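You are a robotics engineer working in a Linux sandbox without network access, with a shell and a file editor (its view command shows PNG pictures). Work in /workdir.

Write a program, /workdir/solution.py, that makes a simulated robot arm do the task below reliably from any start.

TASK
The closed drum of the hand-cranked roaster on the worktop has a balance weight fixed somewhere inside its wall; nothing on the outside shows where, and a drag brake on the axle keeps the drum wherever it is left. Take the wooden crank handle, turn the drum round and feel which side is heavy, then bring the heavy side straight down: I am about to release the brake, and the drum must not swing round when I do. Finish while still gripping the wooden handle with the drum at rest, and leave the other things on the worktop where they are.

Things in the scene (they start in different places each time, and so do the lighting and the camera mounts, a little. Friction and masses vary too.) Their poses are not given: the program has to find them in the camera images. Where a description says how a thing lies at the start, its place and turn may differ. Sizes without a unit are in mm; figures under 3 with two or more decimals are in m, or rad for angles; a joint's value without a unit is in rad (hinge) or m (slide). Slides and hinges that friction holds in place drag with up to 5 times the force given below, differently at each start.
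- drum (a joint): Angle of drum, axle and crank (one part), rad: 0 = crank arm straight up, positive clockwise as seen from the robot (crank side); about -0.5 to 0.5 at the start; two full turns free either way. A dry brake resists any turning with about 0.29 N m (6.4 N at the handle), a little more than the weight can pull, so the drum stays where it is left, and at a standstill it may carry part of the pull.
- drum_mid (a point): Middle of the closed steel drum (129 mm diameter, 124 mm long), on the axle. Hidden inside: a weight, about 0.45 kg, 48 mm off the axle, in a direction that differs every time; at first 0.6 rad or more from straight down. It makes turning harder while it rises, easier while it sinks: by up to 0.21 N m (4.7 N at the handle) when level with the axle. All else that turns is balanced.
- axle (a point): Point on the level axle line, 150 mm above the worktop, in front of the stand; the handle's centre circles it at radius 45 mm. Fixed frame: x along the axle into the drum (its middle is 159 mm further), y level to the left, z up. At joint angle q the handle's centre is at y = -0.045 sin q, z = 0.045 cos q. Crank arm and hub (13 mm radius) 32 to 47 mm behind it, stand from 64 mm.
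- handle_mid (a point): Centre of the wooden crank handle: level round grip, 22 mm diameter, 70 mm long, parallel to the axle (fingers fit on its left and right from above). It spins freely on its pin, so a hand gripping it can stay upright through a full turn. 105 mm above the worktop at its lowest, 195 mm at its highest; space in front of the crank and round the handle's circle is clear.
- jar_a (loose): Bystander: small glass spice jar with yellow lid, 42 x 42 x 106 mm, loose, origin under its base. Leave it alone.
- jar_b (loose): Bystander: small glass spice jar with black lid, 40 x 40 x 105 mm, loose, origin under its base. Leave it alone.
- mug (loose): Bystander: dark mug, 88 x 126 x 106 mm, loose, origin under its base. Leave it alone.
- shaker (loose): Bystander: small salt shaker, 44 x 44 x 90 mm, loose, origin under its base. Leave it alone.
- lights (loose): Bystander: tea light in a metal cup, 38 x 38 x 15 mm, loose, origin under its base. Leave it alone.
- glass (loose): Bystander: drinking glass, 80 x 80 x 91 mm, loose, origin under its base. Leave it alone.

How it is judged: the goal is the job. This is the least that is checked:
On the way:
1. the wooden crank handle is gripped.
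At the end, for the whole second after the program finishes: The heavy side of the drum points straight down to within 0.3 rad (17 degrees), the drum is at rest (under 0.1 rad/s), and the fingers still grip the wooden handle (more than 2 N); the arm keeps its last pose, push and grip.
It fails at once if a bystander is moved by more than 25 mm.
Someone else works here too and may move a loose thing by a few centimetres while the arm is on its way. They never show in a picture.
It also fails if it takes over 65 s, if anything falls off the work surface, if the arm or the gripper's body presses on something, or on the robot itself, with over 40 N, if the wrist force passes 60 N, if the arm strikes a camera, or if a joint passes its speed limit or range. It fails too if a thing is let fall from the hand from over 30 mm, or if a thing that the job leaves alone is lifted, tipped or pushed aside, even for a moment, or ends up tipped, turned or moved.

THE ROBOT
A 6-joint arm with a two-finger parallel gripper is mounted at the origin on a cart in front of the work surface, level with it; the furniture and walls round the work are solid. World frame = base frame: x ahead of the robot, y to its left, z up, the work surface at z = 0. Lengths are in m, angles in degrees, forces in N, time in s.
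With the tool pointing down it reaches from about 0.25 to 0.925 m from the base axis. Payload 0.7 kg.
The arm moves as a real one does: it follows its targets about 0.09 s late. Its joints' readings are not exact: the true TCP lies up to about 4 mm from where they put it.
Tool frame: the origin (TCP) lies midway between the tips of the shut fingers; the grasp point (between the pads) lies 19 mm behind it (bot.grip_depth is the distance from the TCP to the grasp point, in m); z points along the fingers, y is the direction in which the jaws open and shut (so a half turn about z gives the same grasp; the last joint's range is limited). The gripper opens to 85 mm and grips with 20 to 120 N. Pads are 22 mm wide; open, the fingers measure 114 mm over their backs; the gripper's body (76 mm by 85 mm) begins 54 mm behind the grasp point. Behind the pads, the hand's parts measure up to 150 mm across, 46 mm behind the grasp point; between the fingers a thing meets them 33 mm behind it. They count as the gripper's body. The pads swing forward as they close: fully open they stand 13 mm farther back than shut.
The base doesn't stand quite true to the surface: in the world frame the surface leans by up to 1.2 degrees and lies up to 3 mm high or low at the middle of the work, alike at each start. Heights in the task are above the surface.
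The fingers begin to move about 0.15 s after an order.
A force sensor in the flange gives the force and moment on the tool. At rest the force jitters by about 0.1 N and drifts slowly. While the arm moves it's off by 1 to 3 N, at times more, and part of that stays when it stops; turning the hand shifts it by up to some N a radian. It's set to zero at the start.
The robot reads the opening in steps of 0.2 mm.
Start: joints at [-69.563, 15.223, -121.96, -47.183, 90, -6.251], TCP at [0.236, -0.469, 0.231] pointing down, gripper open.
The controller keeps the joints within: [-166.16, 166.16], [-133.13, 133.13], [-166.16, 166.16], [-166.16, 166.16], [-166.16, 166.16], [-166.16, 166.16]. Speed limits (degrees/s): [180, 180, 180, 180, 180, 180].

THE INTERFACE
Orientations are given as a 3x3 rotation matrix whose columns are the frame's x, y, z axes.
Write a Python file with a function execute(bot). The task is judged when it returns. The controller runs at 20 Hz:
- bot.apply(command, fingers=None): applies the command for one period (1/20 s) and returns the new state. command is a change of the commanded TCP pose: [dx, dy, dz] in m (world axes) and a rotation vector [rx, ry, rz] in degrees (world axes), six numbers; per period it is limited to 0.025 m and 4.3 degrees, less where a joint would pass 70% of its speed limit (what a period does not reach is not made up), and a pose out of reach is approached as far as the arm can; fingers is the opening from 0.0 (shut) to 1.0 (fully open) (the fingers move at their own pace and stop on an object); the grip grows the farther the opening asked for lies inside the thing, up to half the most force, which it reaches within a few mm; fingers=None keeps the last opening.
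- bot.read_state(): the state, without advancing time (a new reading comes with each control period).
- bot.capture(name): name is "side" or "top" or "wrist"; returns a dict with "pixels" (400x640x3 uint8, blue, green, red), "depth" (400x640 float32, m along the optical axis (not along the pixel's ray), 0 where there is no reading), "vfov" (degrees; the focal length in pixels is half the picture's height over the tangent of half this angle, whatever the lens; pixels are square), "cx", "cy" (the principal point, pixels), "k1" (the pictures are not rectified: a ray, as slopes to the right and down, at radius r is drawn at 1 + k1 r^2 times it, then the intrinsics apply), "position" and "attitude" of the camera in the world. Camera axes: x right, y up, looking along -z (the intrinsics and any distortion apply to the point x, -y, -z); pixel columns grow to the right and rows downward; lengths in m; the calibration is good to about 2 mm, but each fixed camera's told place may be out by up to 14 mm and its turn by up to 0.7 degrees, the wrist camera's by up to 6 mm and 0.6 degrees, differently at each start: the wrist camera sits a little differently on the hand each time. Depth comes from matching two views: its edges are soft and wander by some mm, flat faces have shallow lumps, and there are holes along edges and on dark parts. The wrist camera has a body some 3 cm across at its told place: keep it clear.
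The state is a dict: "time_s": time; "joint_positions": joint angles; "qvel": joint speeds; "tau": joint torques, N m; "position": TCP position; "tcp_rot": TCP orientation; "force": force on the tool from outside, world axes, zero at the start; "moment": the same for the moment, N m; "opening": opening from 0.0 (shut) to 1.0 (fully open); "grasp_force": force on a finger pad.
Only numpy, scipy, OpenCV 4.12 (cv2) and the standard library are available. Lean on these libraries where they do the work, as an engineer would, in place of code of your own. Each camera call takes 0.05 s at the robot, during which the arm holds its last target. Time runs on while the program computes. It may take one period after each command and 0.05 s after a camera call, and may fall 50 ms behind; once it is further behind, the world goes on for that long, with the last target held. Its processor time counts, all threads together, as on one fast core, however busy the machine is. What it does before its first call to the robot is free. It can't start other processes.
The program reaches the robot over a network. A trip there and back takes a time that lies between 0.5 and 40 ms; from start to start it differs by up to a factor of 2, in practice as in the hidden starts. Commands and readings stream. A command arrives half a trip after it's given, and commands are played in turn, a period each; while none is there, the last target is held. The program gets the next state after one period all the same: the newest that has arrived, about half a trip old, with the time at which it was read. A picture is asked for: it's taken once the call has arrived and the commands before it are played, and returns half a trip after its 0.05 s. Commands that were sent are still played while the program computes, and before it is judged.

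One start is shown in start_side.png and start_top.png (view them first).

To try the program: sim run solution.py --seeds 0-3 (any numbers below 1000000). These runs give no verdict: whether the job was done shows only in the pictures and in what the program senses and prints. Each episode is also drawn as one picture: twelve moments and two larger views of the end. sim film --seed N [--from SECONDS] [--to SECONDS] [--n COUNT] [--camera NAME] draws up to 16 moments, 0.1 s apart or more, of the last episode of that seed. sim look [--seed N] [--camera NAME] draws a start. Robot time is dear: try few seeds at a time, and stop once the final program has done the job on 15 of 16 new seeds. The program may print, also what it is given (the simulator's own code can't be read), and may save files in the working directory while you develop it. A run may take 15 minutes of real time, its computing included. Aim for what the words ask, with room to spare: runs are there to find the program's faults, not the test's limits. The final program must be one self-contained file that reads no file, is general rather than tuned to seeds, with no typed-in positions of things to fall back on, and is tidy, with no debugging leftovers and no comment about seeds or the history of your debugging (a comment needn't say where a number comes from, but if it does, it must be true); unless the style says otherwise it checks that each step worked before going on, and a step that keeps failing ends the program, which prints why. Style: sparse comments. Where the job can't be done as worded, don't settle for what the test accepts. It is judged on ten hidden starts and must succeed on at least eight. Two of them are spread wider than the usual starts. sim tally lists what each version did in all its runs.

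View /workdir/start_side.png

View /workdir/start_top.png

```bash
cd /workdir; ls -la; sim --help; sim run --help; nproc; python3 -c "import matplotlib; print(matplotlib.__version__)"
```

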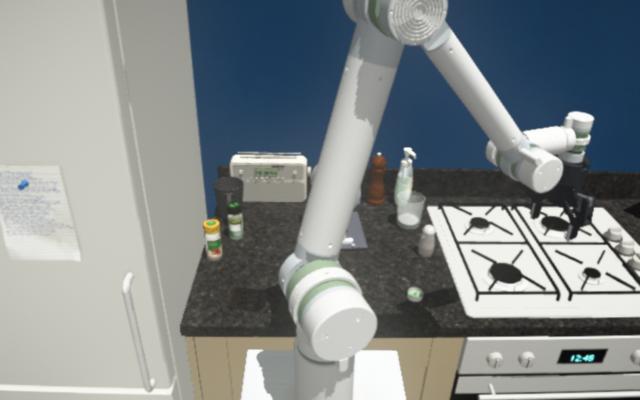

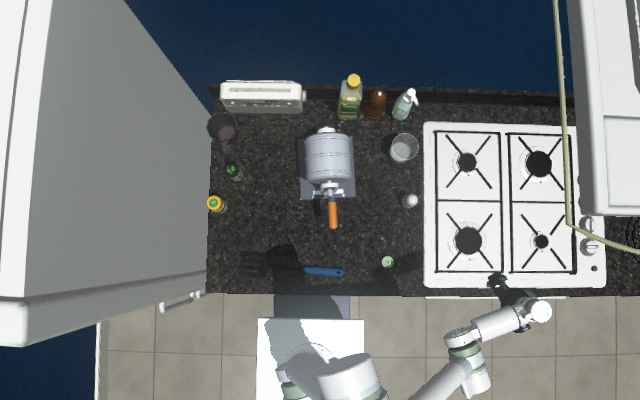

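```text
total 708
drwxr-xr-x  3 agent agent   4096 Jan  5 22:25 .
drwxr-xr-x 23 root  root    4096 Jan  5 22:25 ..
drwxr-xr-x  2 agent agent   4096 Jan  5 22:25 pics
-rw-r--r--  1 agent agent 308313 Jan  1  1970 start_side.png
-rw-r--r--  1 agent agent 399220 Jan  1  1970 start_top.png
usage: sim [-h] {run,look,film,tally} ...

positional arguments:
  {run,look,film,tally}

options:
  -h, --help            show this help message and exit
usage: sim run [-h] [--seeds SEEDS] [--film] program

positional arguments:
  program

options:
  -h, --help     show this help message and exit
  --seeds SEEDS
  --film
4
Traceback (most recent call last):
  File "<string>", line 1, in <module>
    import matplotlib; print(matplotlib.__version__)
    ^^^^^^^^^^^^^^^^^
ModuleNotFoundError: No module named 'matplotlib'
```

```bash
cd /workdir; sim look --help; sim film --help; for s in 1 2 3; do sim look --seed $s --camera top; done; sim look --seed 1 --camera wrist
cat > probe.py <<'E'
import numpy as np, pickle, time
def execute(bot):
    d={n:bot.capture(n) for n in ("top","side","wrist")}
    d['s']=bot.read_state()
    print(d['s'],bot.grip_depth)
    for n in ("top","side","wrist"): print(n,{k:v for k,v in d[n].items() if k not in('pixels','depth')})
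    pickle.dump(d,open('cap_%d.pkl'%(abs(d['top']['position'][0])*1e6),'wb'))
E
sim run probe.py --seeds 0-1; ls . pics
```

```text
usage: sim look [-h] [--seed SEED] [--camera CAMERA]

options:
  -h, --help       show this help message and exit
  --seed SEED
  --camera CAMERA
usage: sim film [-h] [--seed SEED] [--from START] [--to STOP] [--n N]
                [--camera CAMERA]

options:
  -h, --help       show this help message and exit
  --seed SEED
  --from START
  --to STOP
  --n N
  --camera CAMERA
picture: /workdir/pics/look_1.png
picture: /workdir/pics/look_2.png
picture: /workdir/pics/look_3.png
picture: /workdir/pics/look_4.png
seed 0: ran (1.47 s)
  peaks (forces smoothed over 0.04 s; joint_speed as a share of its limit): {'wrist_N': 0.01, 'joint_speed': 0.0}
  printed:
    {'time_s': 0.1667, 'joint_positions': array([ -69.56305478,   15.25268833, -121.9864803 ,  -47.16207004,
             90.00003011,   -6.25095325]), 'qvel': array([ 0.008929  ,  0.26749481, -0.09795155, -0.14715307,  0.10122854,
           -0.01346517]), 'tau': array([ 1.13968587e-01, -1.66959630e+01,  1.17805607e+01, -2.49041960e+00,
            1.89973910e-02, -2.23351756e-03]), 'position': array([ 0.23567736, -0.4687689 ,  0.23078908]), 'tcp_rot': array([[ 4.49129984e-01, -8.93466304e-01, -4.69367563e-04],
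           [-8.93465426e-01, -4.49130205e-01,  1.26110985e-03],
           [-1.33756630e-03, -1.47038556e-04, -9.99999095e-01]]), 'force': array([0.16646238, 0.0257161 , 0.07078628]), 'moment': array([0.00458976, 0.00489781, 0.00428868]), 'grasp_force': 0.0, 'opening': 1.0003747072599531} 0.0187
    top {'vfov': 45.778437653860244, 'cx': 318.8653351604489, 'cy': 201.22010106905637, 'k1': -0.1019611479048725, 'position': array([0.36840081, 0.00873913, 1.44642675]), 'attitude': array([[-3.02161679e-03,  9.94902169e-01, -1.00799519e-01],
           [-9.99995306e-01, -2.95511015e-03,  8.09102168e-04],
           [ 5.07103821e-04,  1.00801491e-01,  9.94906429e-01]])}
    side {'vfov': 41.94978394447637, 'cx': 319.191032155867, 'cy': 208.39715532843826, 'k1': -0.06871597658764268, 'position': array([-0.64726616,  0.01752618,  0.82441711]), 'attitude': array([[-0.0464883 ,  0.52850302, -0.84765759],
           [-0.9986969 , -0.04247702,  0.02828794],
           [-0.02105571,  0.84786807,  0.52978901]])}
    wrist {'vfov': 57.88810252906381, 'cx': 321.285525790878, 'cy': 195.39306420204366, 'k1': -0.03579706147753062, 'position': array([ 0.27628824, -0.5445438 ,  0.37296934]), 'attitude': array([[-8.92827817e-01,  4.25701916e-01,  1.47093058e-01],
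           [-4.50397621e-01, -8.43373221e-01, -2.93024901e-01],
           [-6.86915473e-04, -3.27871146e-01,  9.44722202e-01]])}
seed 1: ran (1.47 s)
  peaks (forces smoothed over 0.04 s; joint_speed as a share of its limit): {'wrist_N': 0.01, 'joint_speed': 0.0}
  printed:
    {'time_s': 0.175, 'joint_positions': array([ -69.56307064,   15.25259817, -121.98657667,  -47.1621787 ,
             89.99992636,   -6.25086258]), 'qvel': array([-0.05394069, -0.07943621,  0.0029866 ,  0.08633104,  0.04764921,
            0.11632515]), 'tau': array([ 8.62500347e-02, -1.67227328e+01,  1.17974087e+01, -2.50390649e+00,
            2.20969051e-02,  3.56268627e-05]), 'position': array([ 0.23567674, -0.46876878,  0.23078954]), 'tcp_rot': array([[ 4.49128324e-01, -8.93467139e-01, -4.70439698e-04],
           [-8.93466264e-01, -4.49128547e-01,  1.25880209e-03],
           [-1.33598620e-03, -1.45041672e-04, -9.99999097e-01]]), 'force': array([ 0.03366119, -0.1233865 , -0.24052589]), 'moment': array([-0.00674026,  0.00196764,  0.00019354]), 'grasp_force': 0.0, 'opening': 1.0003747072599531} 0.0187
    top {'vfov': 45.778437653860244, 'cx': 318.8653351604489, 'cy': 201.22010106905637, 'k1': -0.1019611479048725, 'position': array([3.58179535e-01, 1.07627319e-03, 1.43568282e+00]), 'attitude': array([[-1.89658252e-02,  9.96850848e-01, -7.69979544e-02],
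           [-9.99819736e-01, -1.89781247e-02,  5.72048781e-04],
           [-8.91029470e-04,  7.69949237e-02,  9.97031087e-01]])}
    side {'vfov': 41.94978394447637, 'cx': 319.191032155867, 'cy': 208.39715532843826, 'k1': -0.06871597658764268, 'position': array([-0.62923014,  0.02166864,  0.84841254]), 'attitude': array([[-0.05687554,  0.5507222 , -0.8327486 ],
           [-0.99836439, -0.03622463,  0.0442304 ],
           [-0.00580735,  0.83390217,  0.55188173]])}
    wrist {'vfov': 57.88810252906381, 'cx': 321.285525790878, 'cy': 195.39306420204366, 'k1': -0.03579706147753062, 'position': array([ 0.2762894 , -0.54454353,  0.37297169]), 'attitude': array([[-8.92827818e-01,  4.25701952e-01,  1.47092949e-01],
           [-4.50397619e-01, -8.43373169e-01, -2.93025054e-01],
           [-6.87090965e-04, -3.27871234e-01,  9.44722172e-01]])}
2 run
.:
cap_358179.pkl
cap_368400.pkl
pics
probe.py
start_side.png
start_top.png

pics:
look_1.png
look_2.png
look_3.png
look_4.png
```

```bash
cd /workdir; python3 -c "
import cv2,numpy as np
a=[cv2.resize(cv2.imread(f'pics/look_{i}.png'),(640,400)) for i in (1,2,3,4)]
cv2.imwrite('m.png',np.vstack([np.hstack(a[:2]),np.hstack(a[2:])]))"
```

View /workdir/m.png

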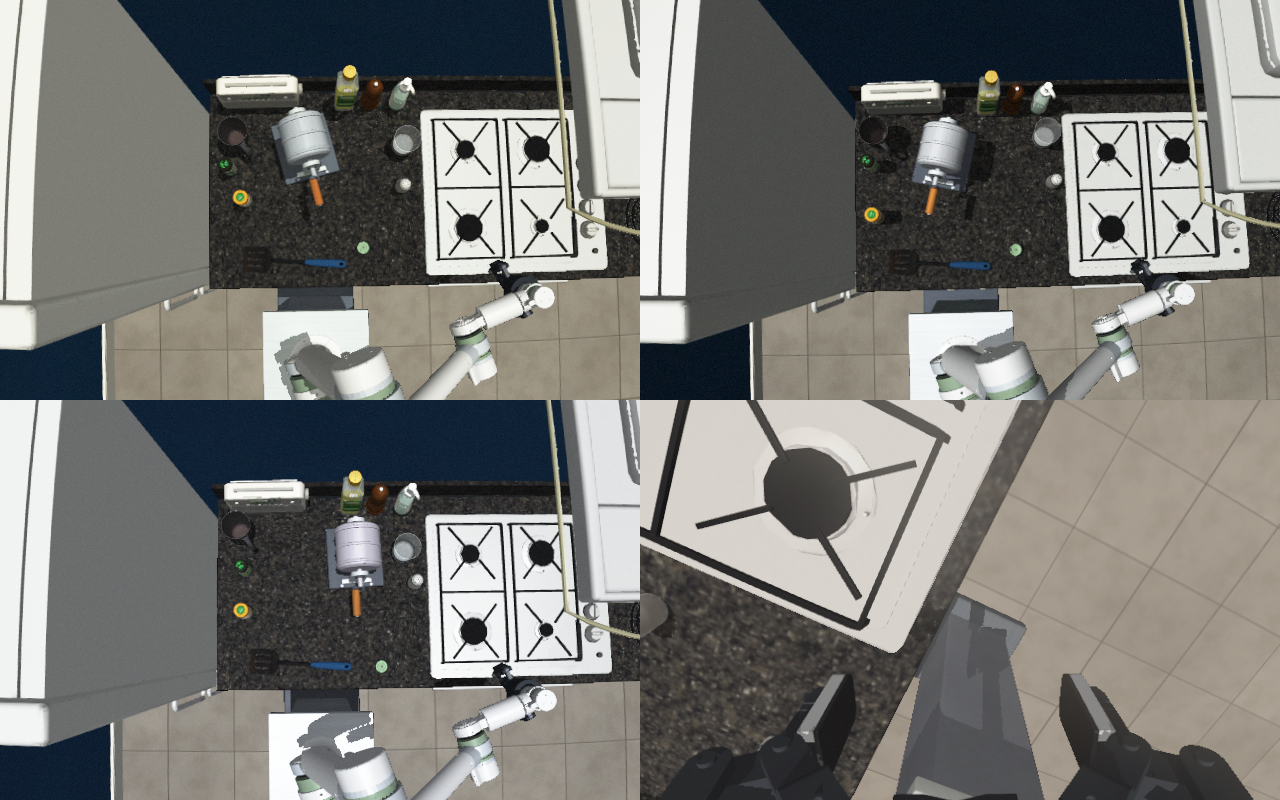

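```bash
cd /workdir; cat > common.txt <<'E'
import numpy as np, cv2, pickle
from scipy.spatial.transform import Rotation as Rot
def cloud(c):
    h,w=c['depth'].shape
    f=h/2/np.tan(np.radians(c['vfov'])/2)
    u,v=np.meshgrid((np.arange(w)-c['cx'])/f,(np.arange(h)-c['cy'])/f)
    r2=u*u+v*v; s=np.ones_like(u)
    for _ in range(5): s=1/(1+c['k1']*r2*s*s)
    d=c['depth']
    return np.dstack([u*s*d,-v*s*d,-d])@c['attitude'].T+c['position']
def rot(yaw,tilt):
    return Rot.from_euler('ZY',[yaw,-np.radians(tilt)]).as_matrix()@np.diag([1,-1,-1])
def coarse(c):
    P=cloud(c); hsv=cv2.cvtColor(c['pixels'],cv2.COLOR_BGR2HSV)
    m=(cv2.inRange(hsv,(5,110,60),(20,255,255))>0)&(P[...,2]>.16)&(P[...,2]<.24)
    n,l,st,_=cv2.connectedComponentsWithStats(m.astype('u1'))
    i=1+np.argmax(st[1:,4]); return np.median(P[l==i],0)
E
cat common.txt > probe.py; cat >> probe.py <<'E'
def execute(bot):
    s=bot.read_state(); cur=[s['position'].copy(),s['tcp_rot'].copy()]; log=[]; tag=['m']
    def step(p,R):
        s=bot.apply(np.r_[p-cur[0],Rot.from_matrix(R@cur[1].T).as_rotvec(degrees=True)]); cur[:]=p,R
        log.append(dict(s,cmd=p,tag=tag[0]))
    def move(p,R,T):
        p0,R0=cur; rv=Rot.from_matrix(R@R0.T).as_rotvec(); n=int(T*20)
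        for i in range(1,n+1):
            a=.5-.5*np.cos(np.pi*i/n); step(p0+a*(p-p0),Rot.from_rotvec(a*rv).as_matrix()@R0)
    def hold(T):
        for i in range(int(T*20)): step(*cur)
    caps=[bot.capture('top')]; h=coarse(caps[0]); print(h)
    move(cur[0]+[0,0,.08],cur[1],.7)
    move(np.r_[h[0]-.02,h[1],.30],rot(0,20),2.5); hold(.5); caps.append(bot.capture('wrist'))
    move(np.r_[h[0]-.02,h[1],.27],rot(0,40),1); hold(.5); caps.append(bot.capture('wrist'))
    c=np.r_[h[0]-.09,h[1],.16]; R=rot(0,20)
    move(c+[0,0,.045],R,1.5); tag[0]='h';hold(1.5)
    q=0
    for k,(d,T) in enumerate([(1,6),(-1,6),(1,6),(-1,6),(1,3),(-1,3),(1,14)]):
        tag[0]='c%d'%k
        for i in range(T*20):
            q+=d*2*np.pi/T/20; step(c+.045*np.array([0,-np.sin(q),np.cos(q)]),R)
        tag[0]='h';hold(1)
    pickle.dump((caps,log),open('air_%d.pkl'%(h[0]*1e4),'wb'))
E
sim run probe.py --seeds 1-2; ls
cat > plot.py <<'E'
import numpy as np,cv2
def plot(rows,name='m.png',W=1500,H=200):
    out=[]
    for title,x,Y in rows:
        Y=np.asarray(Y,float).reshape(len(x),-1); x=np.asarray(x); im=np.full((H,W,3),255,'u1')
        lo,hi=np.nanmin(Y),np.nanmax(Y)+1e-9
        fx=lambda x:60+(x-x0)/(x1-x0)*(W-70); x0,x1=x.min(),x.max()
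        fy=lambda y:H-15-(y-lo)/(hi-lo)*(H-30)
        for y in np.linspace(lo,hi,5):
            cv2.line(im,(60,int(fy(y))),(W,int(fy(y))),(225,)*3); cv2.putText(im,'%.3g'%y,(0,int(fy(y))+4),0,.4,(0,0,0))
        if lo<0<hi: cv2.line(im,(60,int(fy(0))),(W,int(fy(0))),(120,)*3)
        for t in np.linspace(x0,x1,13): cv2.putText(im,'%.1f'%t,(int(fx(t))-12,H-2),0,.35,(0,0,0))
        for j in range(Y.shape[1]):
            cv2.polylines(im,[np.c_[fx(x),fy(Y[:,j])].astype('i4')],False,[(0,0,220),(0,150,0),(220,0,0),(0,160,200),(180,0,180),(0,0,0)][j],1,cv2.LINE_AA)
        cv2.putText(im,title,(70,12),0,.45,(0,0,0)); out.append(im)
    cv2.imwrite(name,np.vstack(out))
E
cat > a.py <<'E'
import glob,pickle
from plot import *
rows=[];ims=[]
for f in sorted(glob.glob('air_*')):
    caps,log=pickle.load(open(f,'rb')); g=lambda k:np.array([l[k] for l in log]); t=g('time_s')
    rows+=[('F',t,g('force')),('M',t,g('moment')),('tau',t,g('tau')-g('tau')[170])]
    ims.append(np.hstack([c['pixels'] for c in caps[1:]]+[cv2.applyColorMap(np.clip(caps[1]['depth']*500,0,255).astype('u1'),2)]))
rows.append(('qv',t,np.clip(g('qvel'),-15,15)))
plot(rows); cv2.imwrite('w.png',np.vstack(ims))
E
python3 a.py
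```

View /workdir/m.png

View /workdir/w.png

```text
seed 1: ran (60.68 s)
  peaks (forces smoothed over 0.04 s; joint_speed as a share of its limit): {'wrist_N': 0.96, 'joint_speed': 0.52}
  printed:
    [0.47946852 0.00770629 0.1927381 ]
seed 2: ran (60.69 s)
  peaks (forces smoothed over 0.04 s; joint_speed as a share of its limit): {'wrist_N': 0.96, 'joint_speed': 0.51}
  printed:
    [0.48551647 0.06920322 0.20946065]
seed 1 drawn, picture: /workdir/pics/film_4_1.png
seed 2 drawn, picture: /workdir/pics/film_4_2.png
2 run
air_4794.pkl
air_4855.pkl
cap_358179.pkl
cap_368400.pkl
common.txt
m.png
pics
probe.py
start_side.png
start_top.png
```

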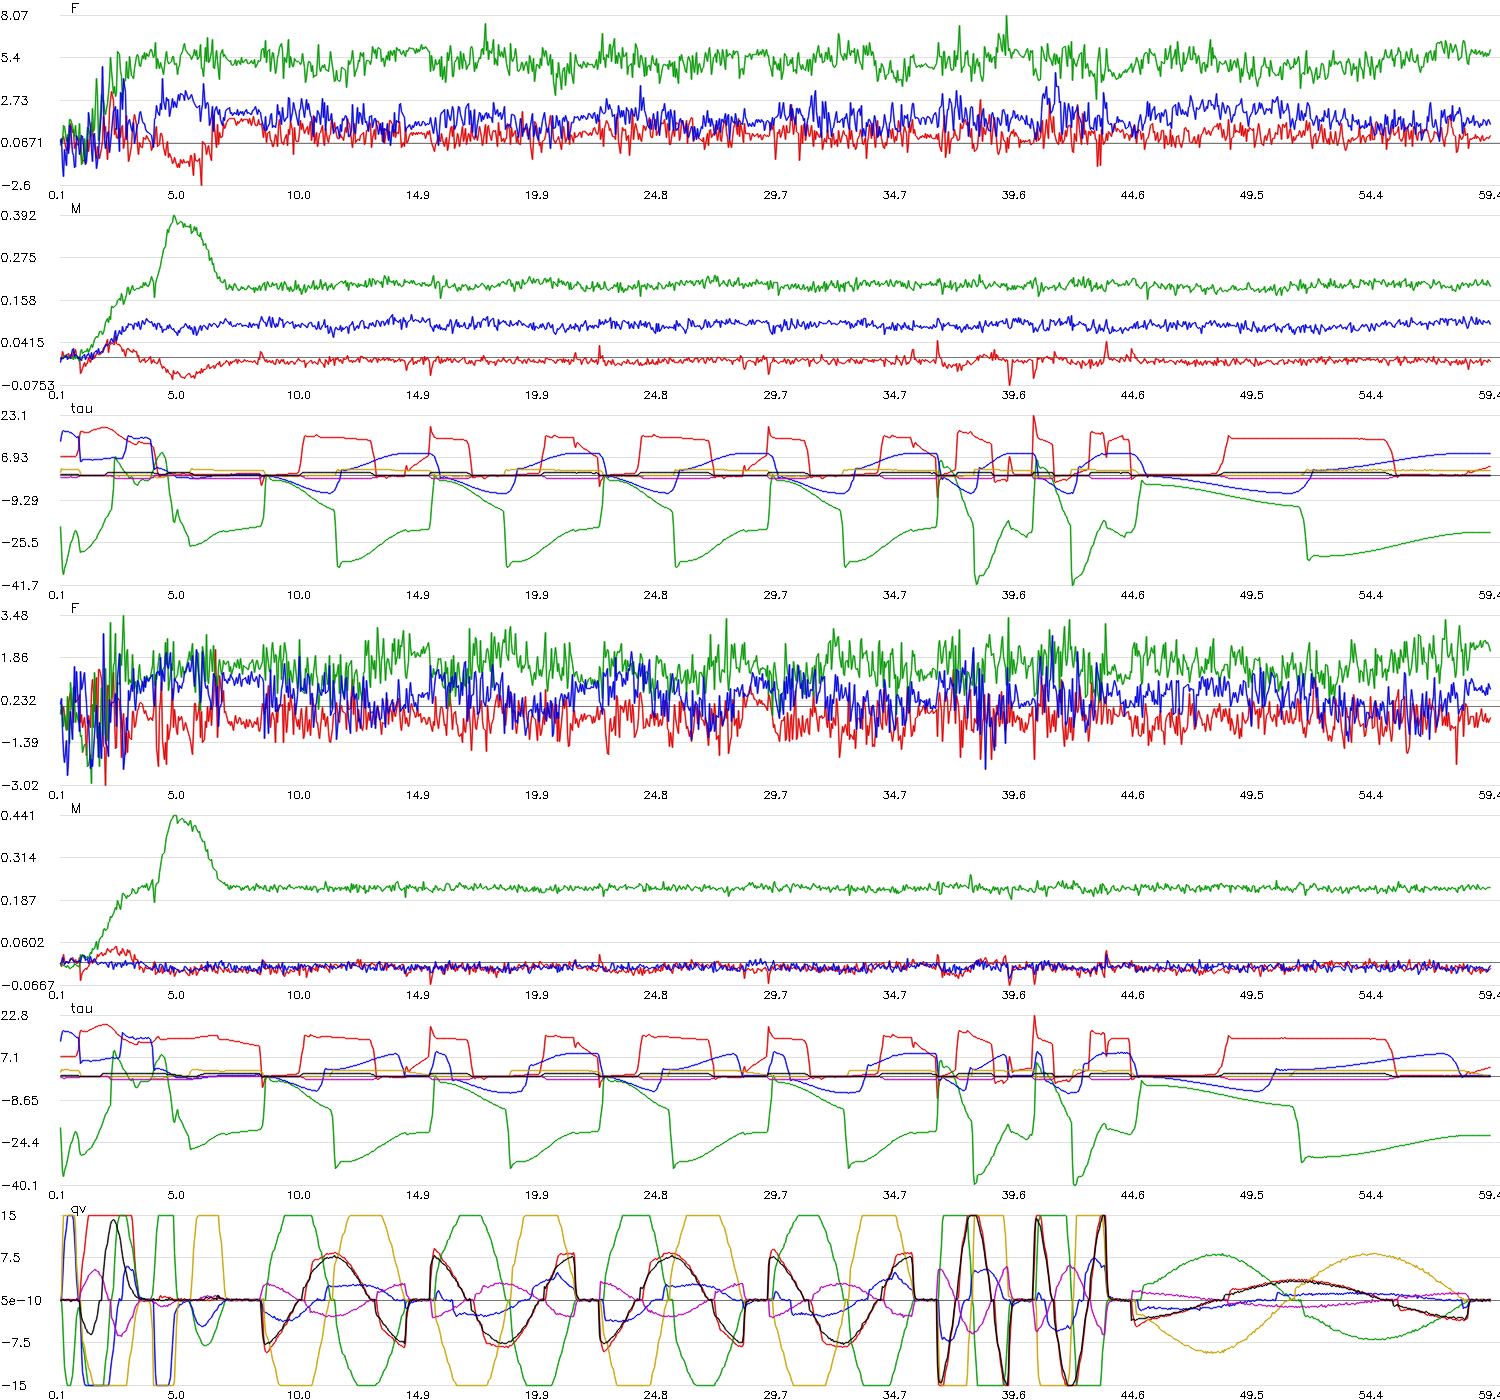

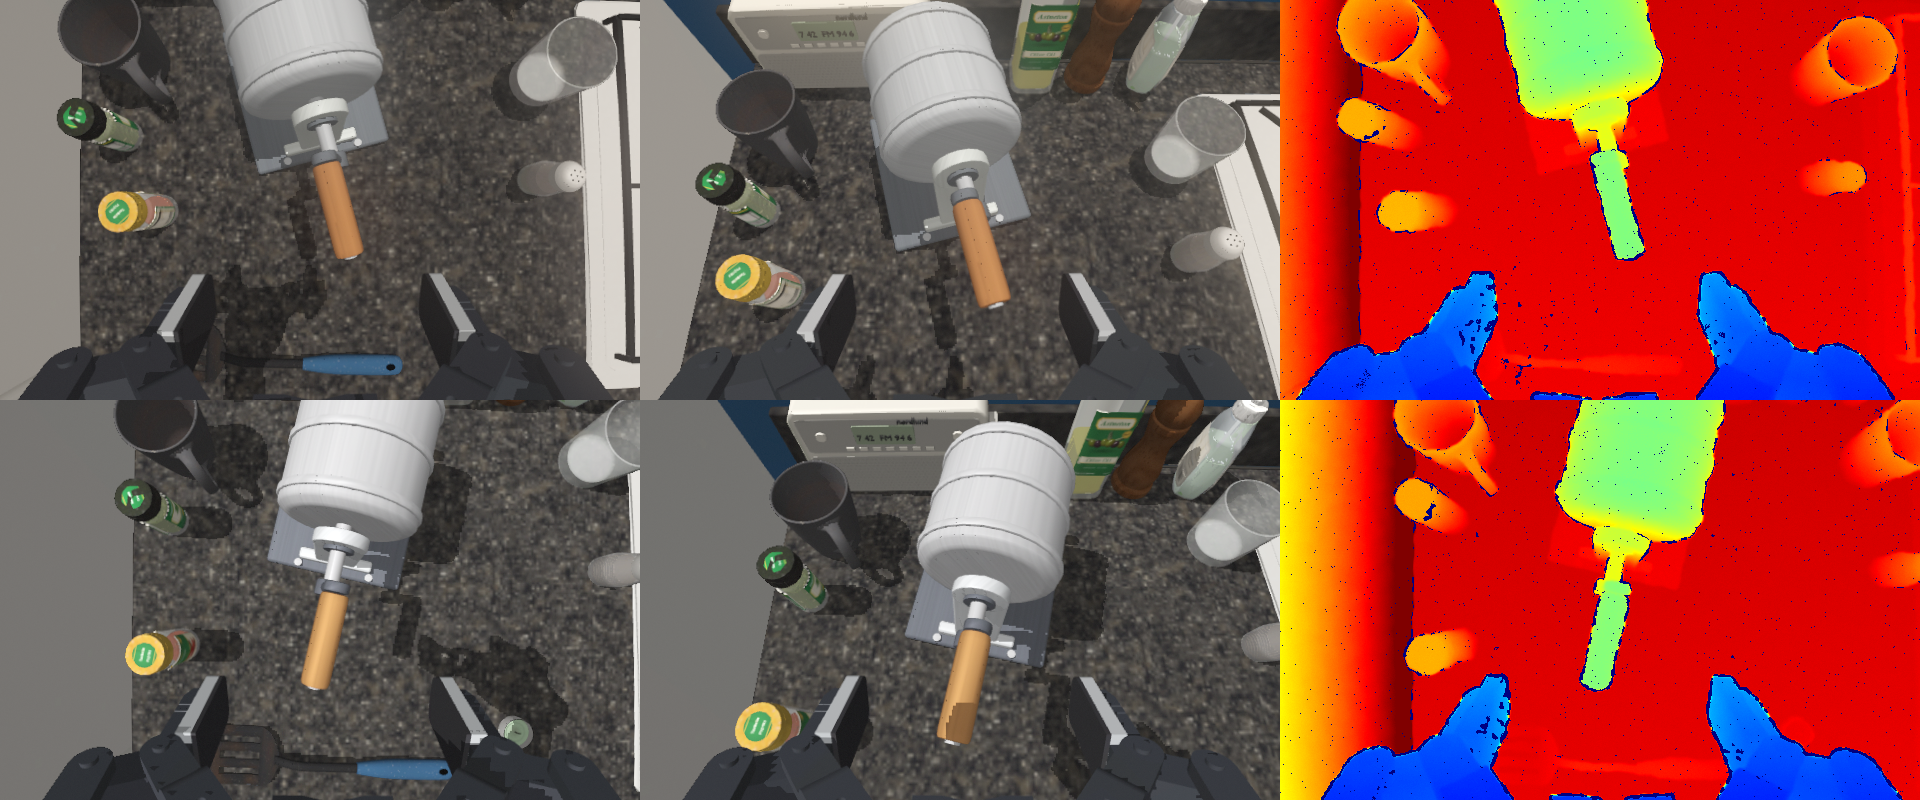

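```bash
cd /workdir; cat common.txt > a.py; cat >> a.py <<'E'
import glob
from scipy.optimize import least_squares
np.set_printoptions(precision=3,suppress=True)
ims=[]
for f in sorted(glob.glob('air_*')):
    caps,log=pickle.load(open(f,'rb')); g=lambda k:np.array([l[k] for l in log]); t=g('time_s')
    for k in range(7):
        m=g('tag')=='c%d'%k; F=g('force')[m]; print(k,F.mean(0),F.std(0),g('moment')[m].mean(0))
    for c in caps:
        P=cloud(c); h=coarse(caps[0]); hsv=cv2.cvtColor(c['pixels'],cv2.COLOR_BGR2HSV)
        m=(cv2.inRange(hsv,(5,80,50),(22,255,255))>0)&(np.linalg.norm(P-h,axis=2)<.06)
        print('hsv',np.percentile(hsv[m],[2,50,98],axis=0).T.tolist(),m.sum())
        H=P[m]; hc=H.mean(0); a=np.linalg.svd((H-hc)[:,:2],full_matrices=False)[2][0]; a*=np.sign(a[0]); yaw=np.arctan2(a[1],a[0])
        A=Rot.from_euler('z',yaw).as_matrix(); L=(P[c['depth']>0]-[hc[0],hc[1],0])@A
        print(hc,np.degrees(yaw))
        im=np.full((400,1500,3),255,'u1')
        def sc(x,y,col,o):
            u=(x*2000+o).astype(int); v=(400-(y-.04)*2000).astype(int); k=(u>=0)&(u<1500)&(v>=0)&(v<400); im[v[k],u[k]]=col
        k=abs(L[:,1])<.03; sc(L[k,0],L[k,2],0,120)
        k=(abs(L[:,0]-.16)<.04)&(abs(L[:,1])<.1); sc(L[k,1],L[k,2],0,950)
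        k=(abs(L[:,0])<.03)&(abs(L[:,1])<.04); sc(L[k,1],L[k,2],(0,0,255),1300)
        ims.append(im[20:260])
cv2.imwrite('m.png',np.vstack(ims))
E
python3 a.py
```

View /workdir/m.png

```text
0 [0.613 5.153 1.498] [0.514 0.627 0.65 ] [-0.008  0.199  0.091]
1 [0.466 5.1   1.359] [0.506 0.695 0.587] [-0.009  0.201  0.089]
2 [0.734 5.163 1.497] [0.542 0.573 0.603] [-0.01   0.2    0.091]
3 [0.509 5.089 1.508] [0.557 0.647 0.618] [-0.01   0.199  0.089]
4 [0.538 5.411 1.695] [0.725 0.791 0.692] [-0.008  0.2    0.089]
5 [0.575 5.044 1.842] [0.744 0.777 0.919] [-0.01   0.198  0.088]
6 [0.533 5.093 1.676] [0.427 0.605 0.597] [-0.01   0.196  0.088]
hsv [[10.18, 13.0, 14.0], [103.60000000000001, 181.5, 187.0], [107.54, 190.0, 205.0]] 160
[0.481 0.008 0.187] 11.5001338159874
hsv [[12.0, 14.0, 14.0], [132.0, 142.0, 147.0], [129.5, 186.0, 198.0]] 2626
[ 0.486 -0.002  0.202] 14.438006212267503
hsv [[12.0, 14.0, 14.0], [126.0, 140.0, 146.0], [121.0, 193.0, 205.0]] 3379
[ 0.483 -0.003  0.203] 14.946953090179115
0 [-0.361  1.412  0.272] [0.478 0.652 0.623] [-0.014  0.223 -0.012]
1 [-0.442  1.624  0.326] [0.518 0.625 0.682] [-0.015  0.222 -0.015]
2 [-0.558  1.393  0.415] [0.52  0.565 0.719] [-0.016  0.223 -0.014]
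3 [-0.648  1.406  0.309] [0.558 0.66  0.599] [-0.016  0.221 -0.015]
4 [-0.375  1.558  0.332] [0.693 0.702 0.944] [-0.012  0.225 -0.013]
5 [-0.316  1.537  0.37 ] [0.671 0.729 0.761] [-0.019  0.223 -0.014]
6 [-0.523  1.585  0.247] [0.47  0.521 0.559] [-0.015  0.222 -0.014]
hsv [[13.0, 14.0, 16.0], [129.84, 176.0, 183.0], [74.14, 183.0, 228.0]] 158
[0.485 0.07  0.203] -13.35413710220472
hsv [[14.0, 16.0, 17.0], [123.0, 131.0, 142.0], [121.0, 212.0, 242.0]] 2579
[0.47  0.069 0.201] -12.733959700295706
hsv [[14.0, 16.0, 17.0], [125.0, 135.0, 144.0], [115.0, 193.0, 234.0]] 3539
[0.468 0.069 0.201] -12.67876319021559
```

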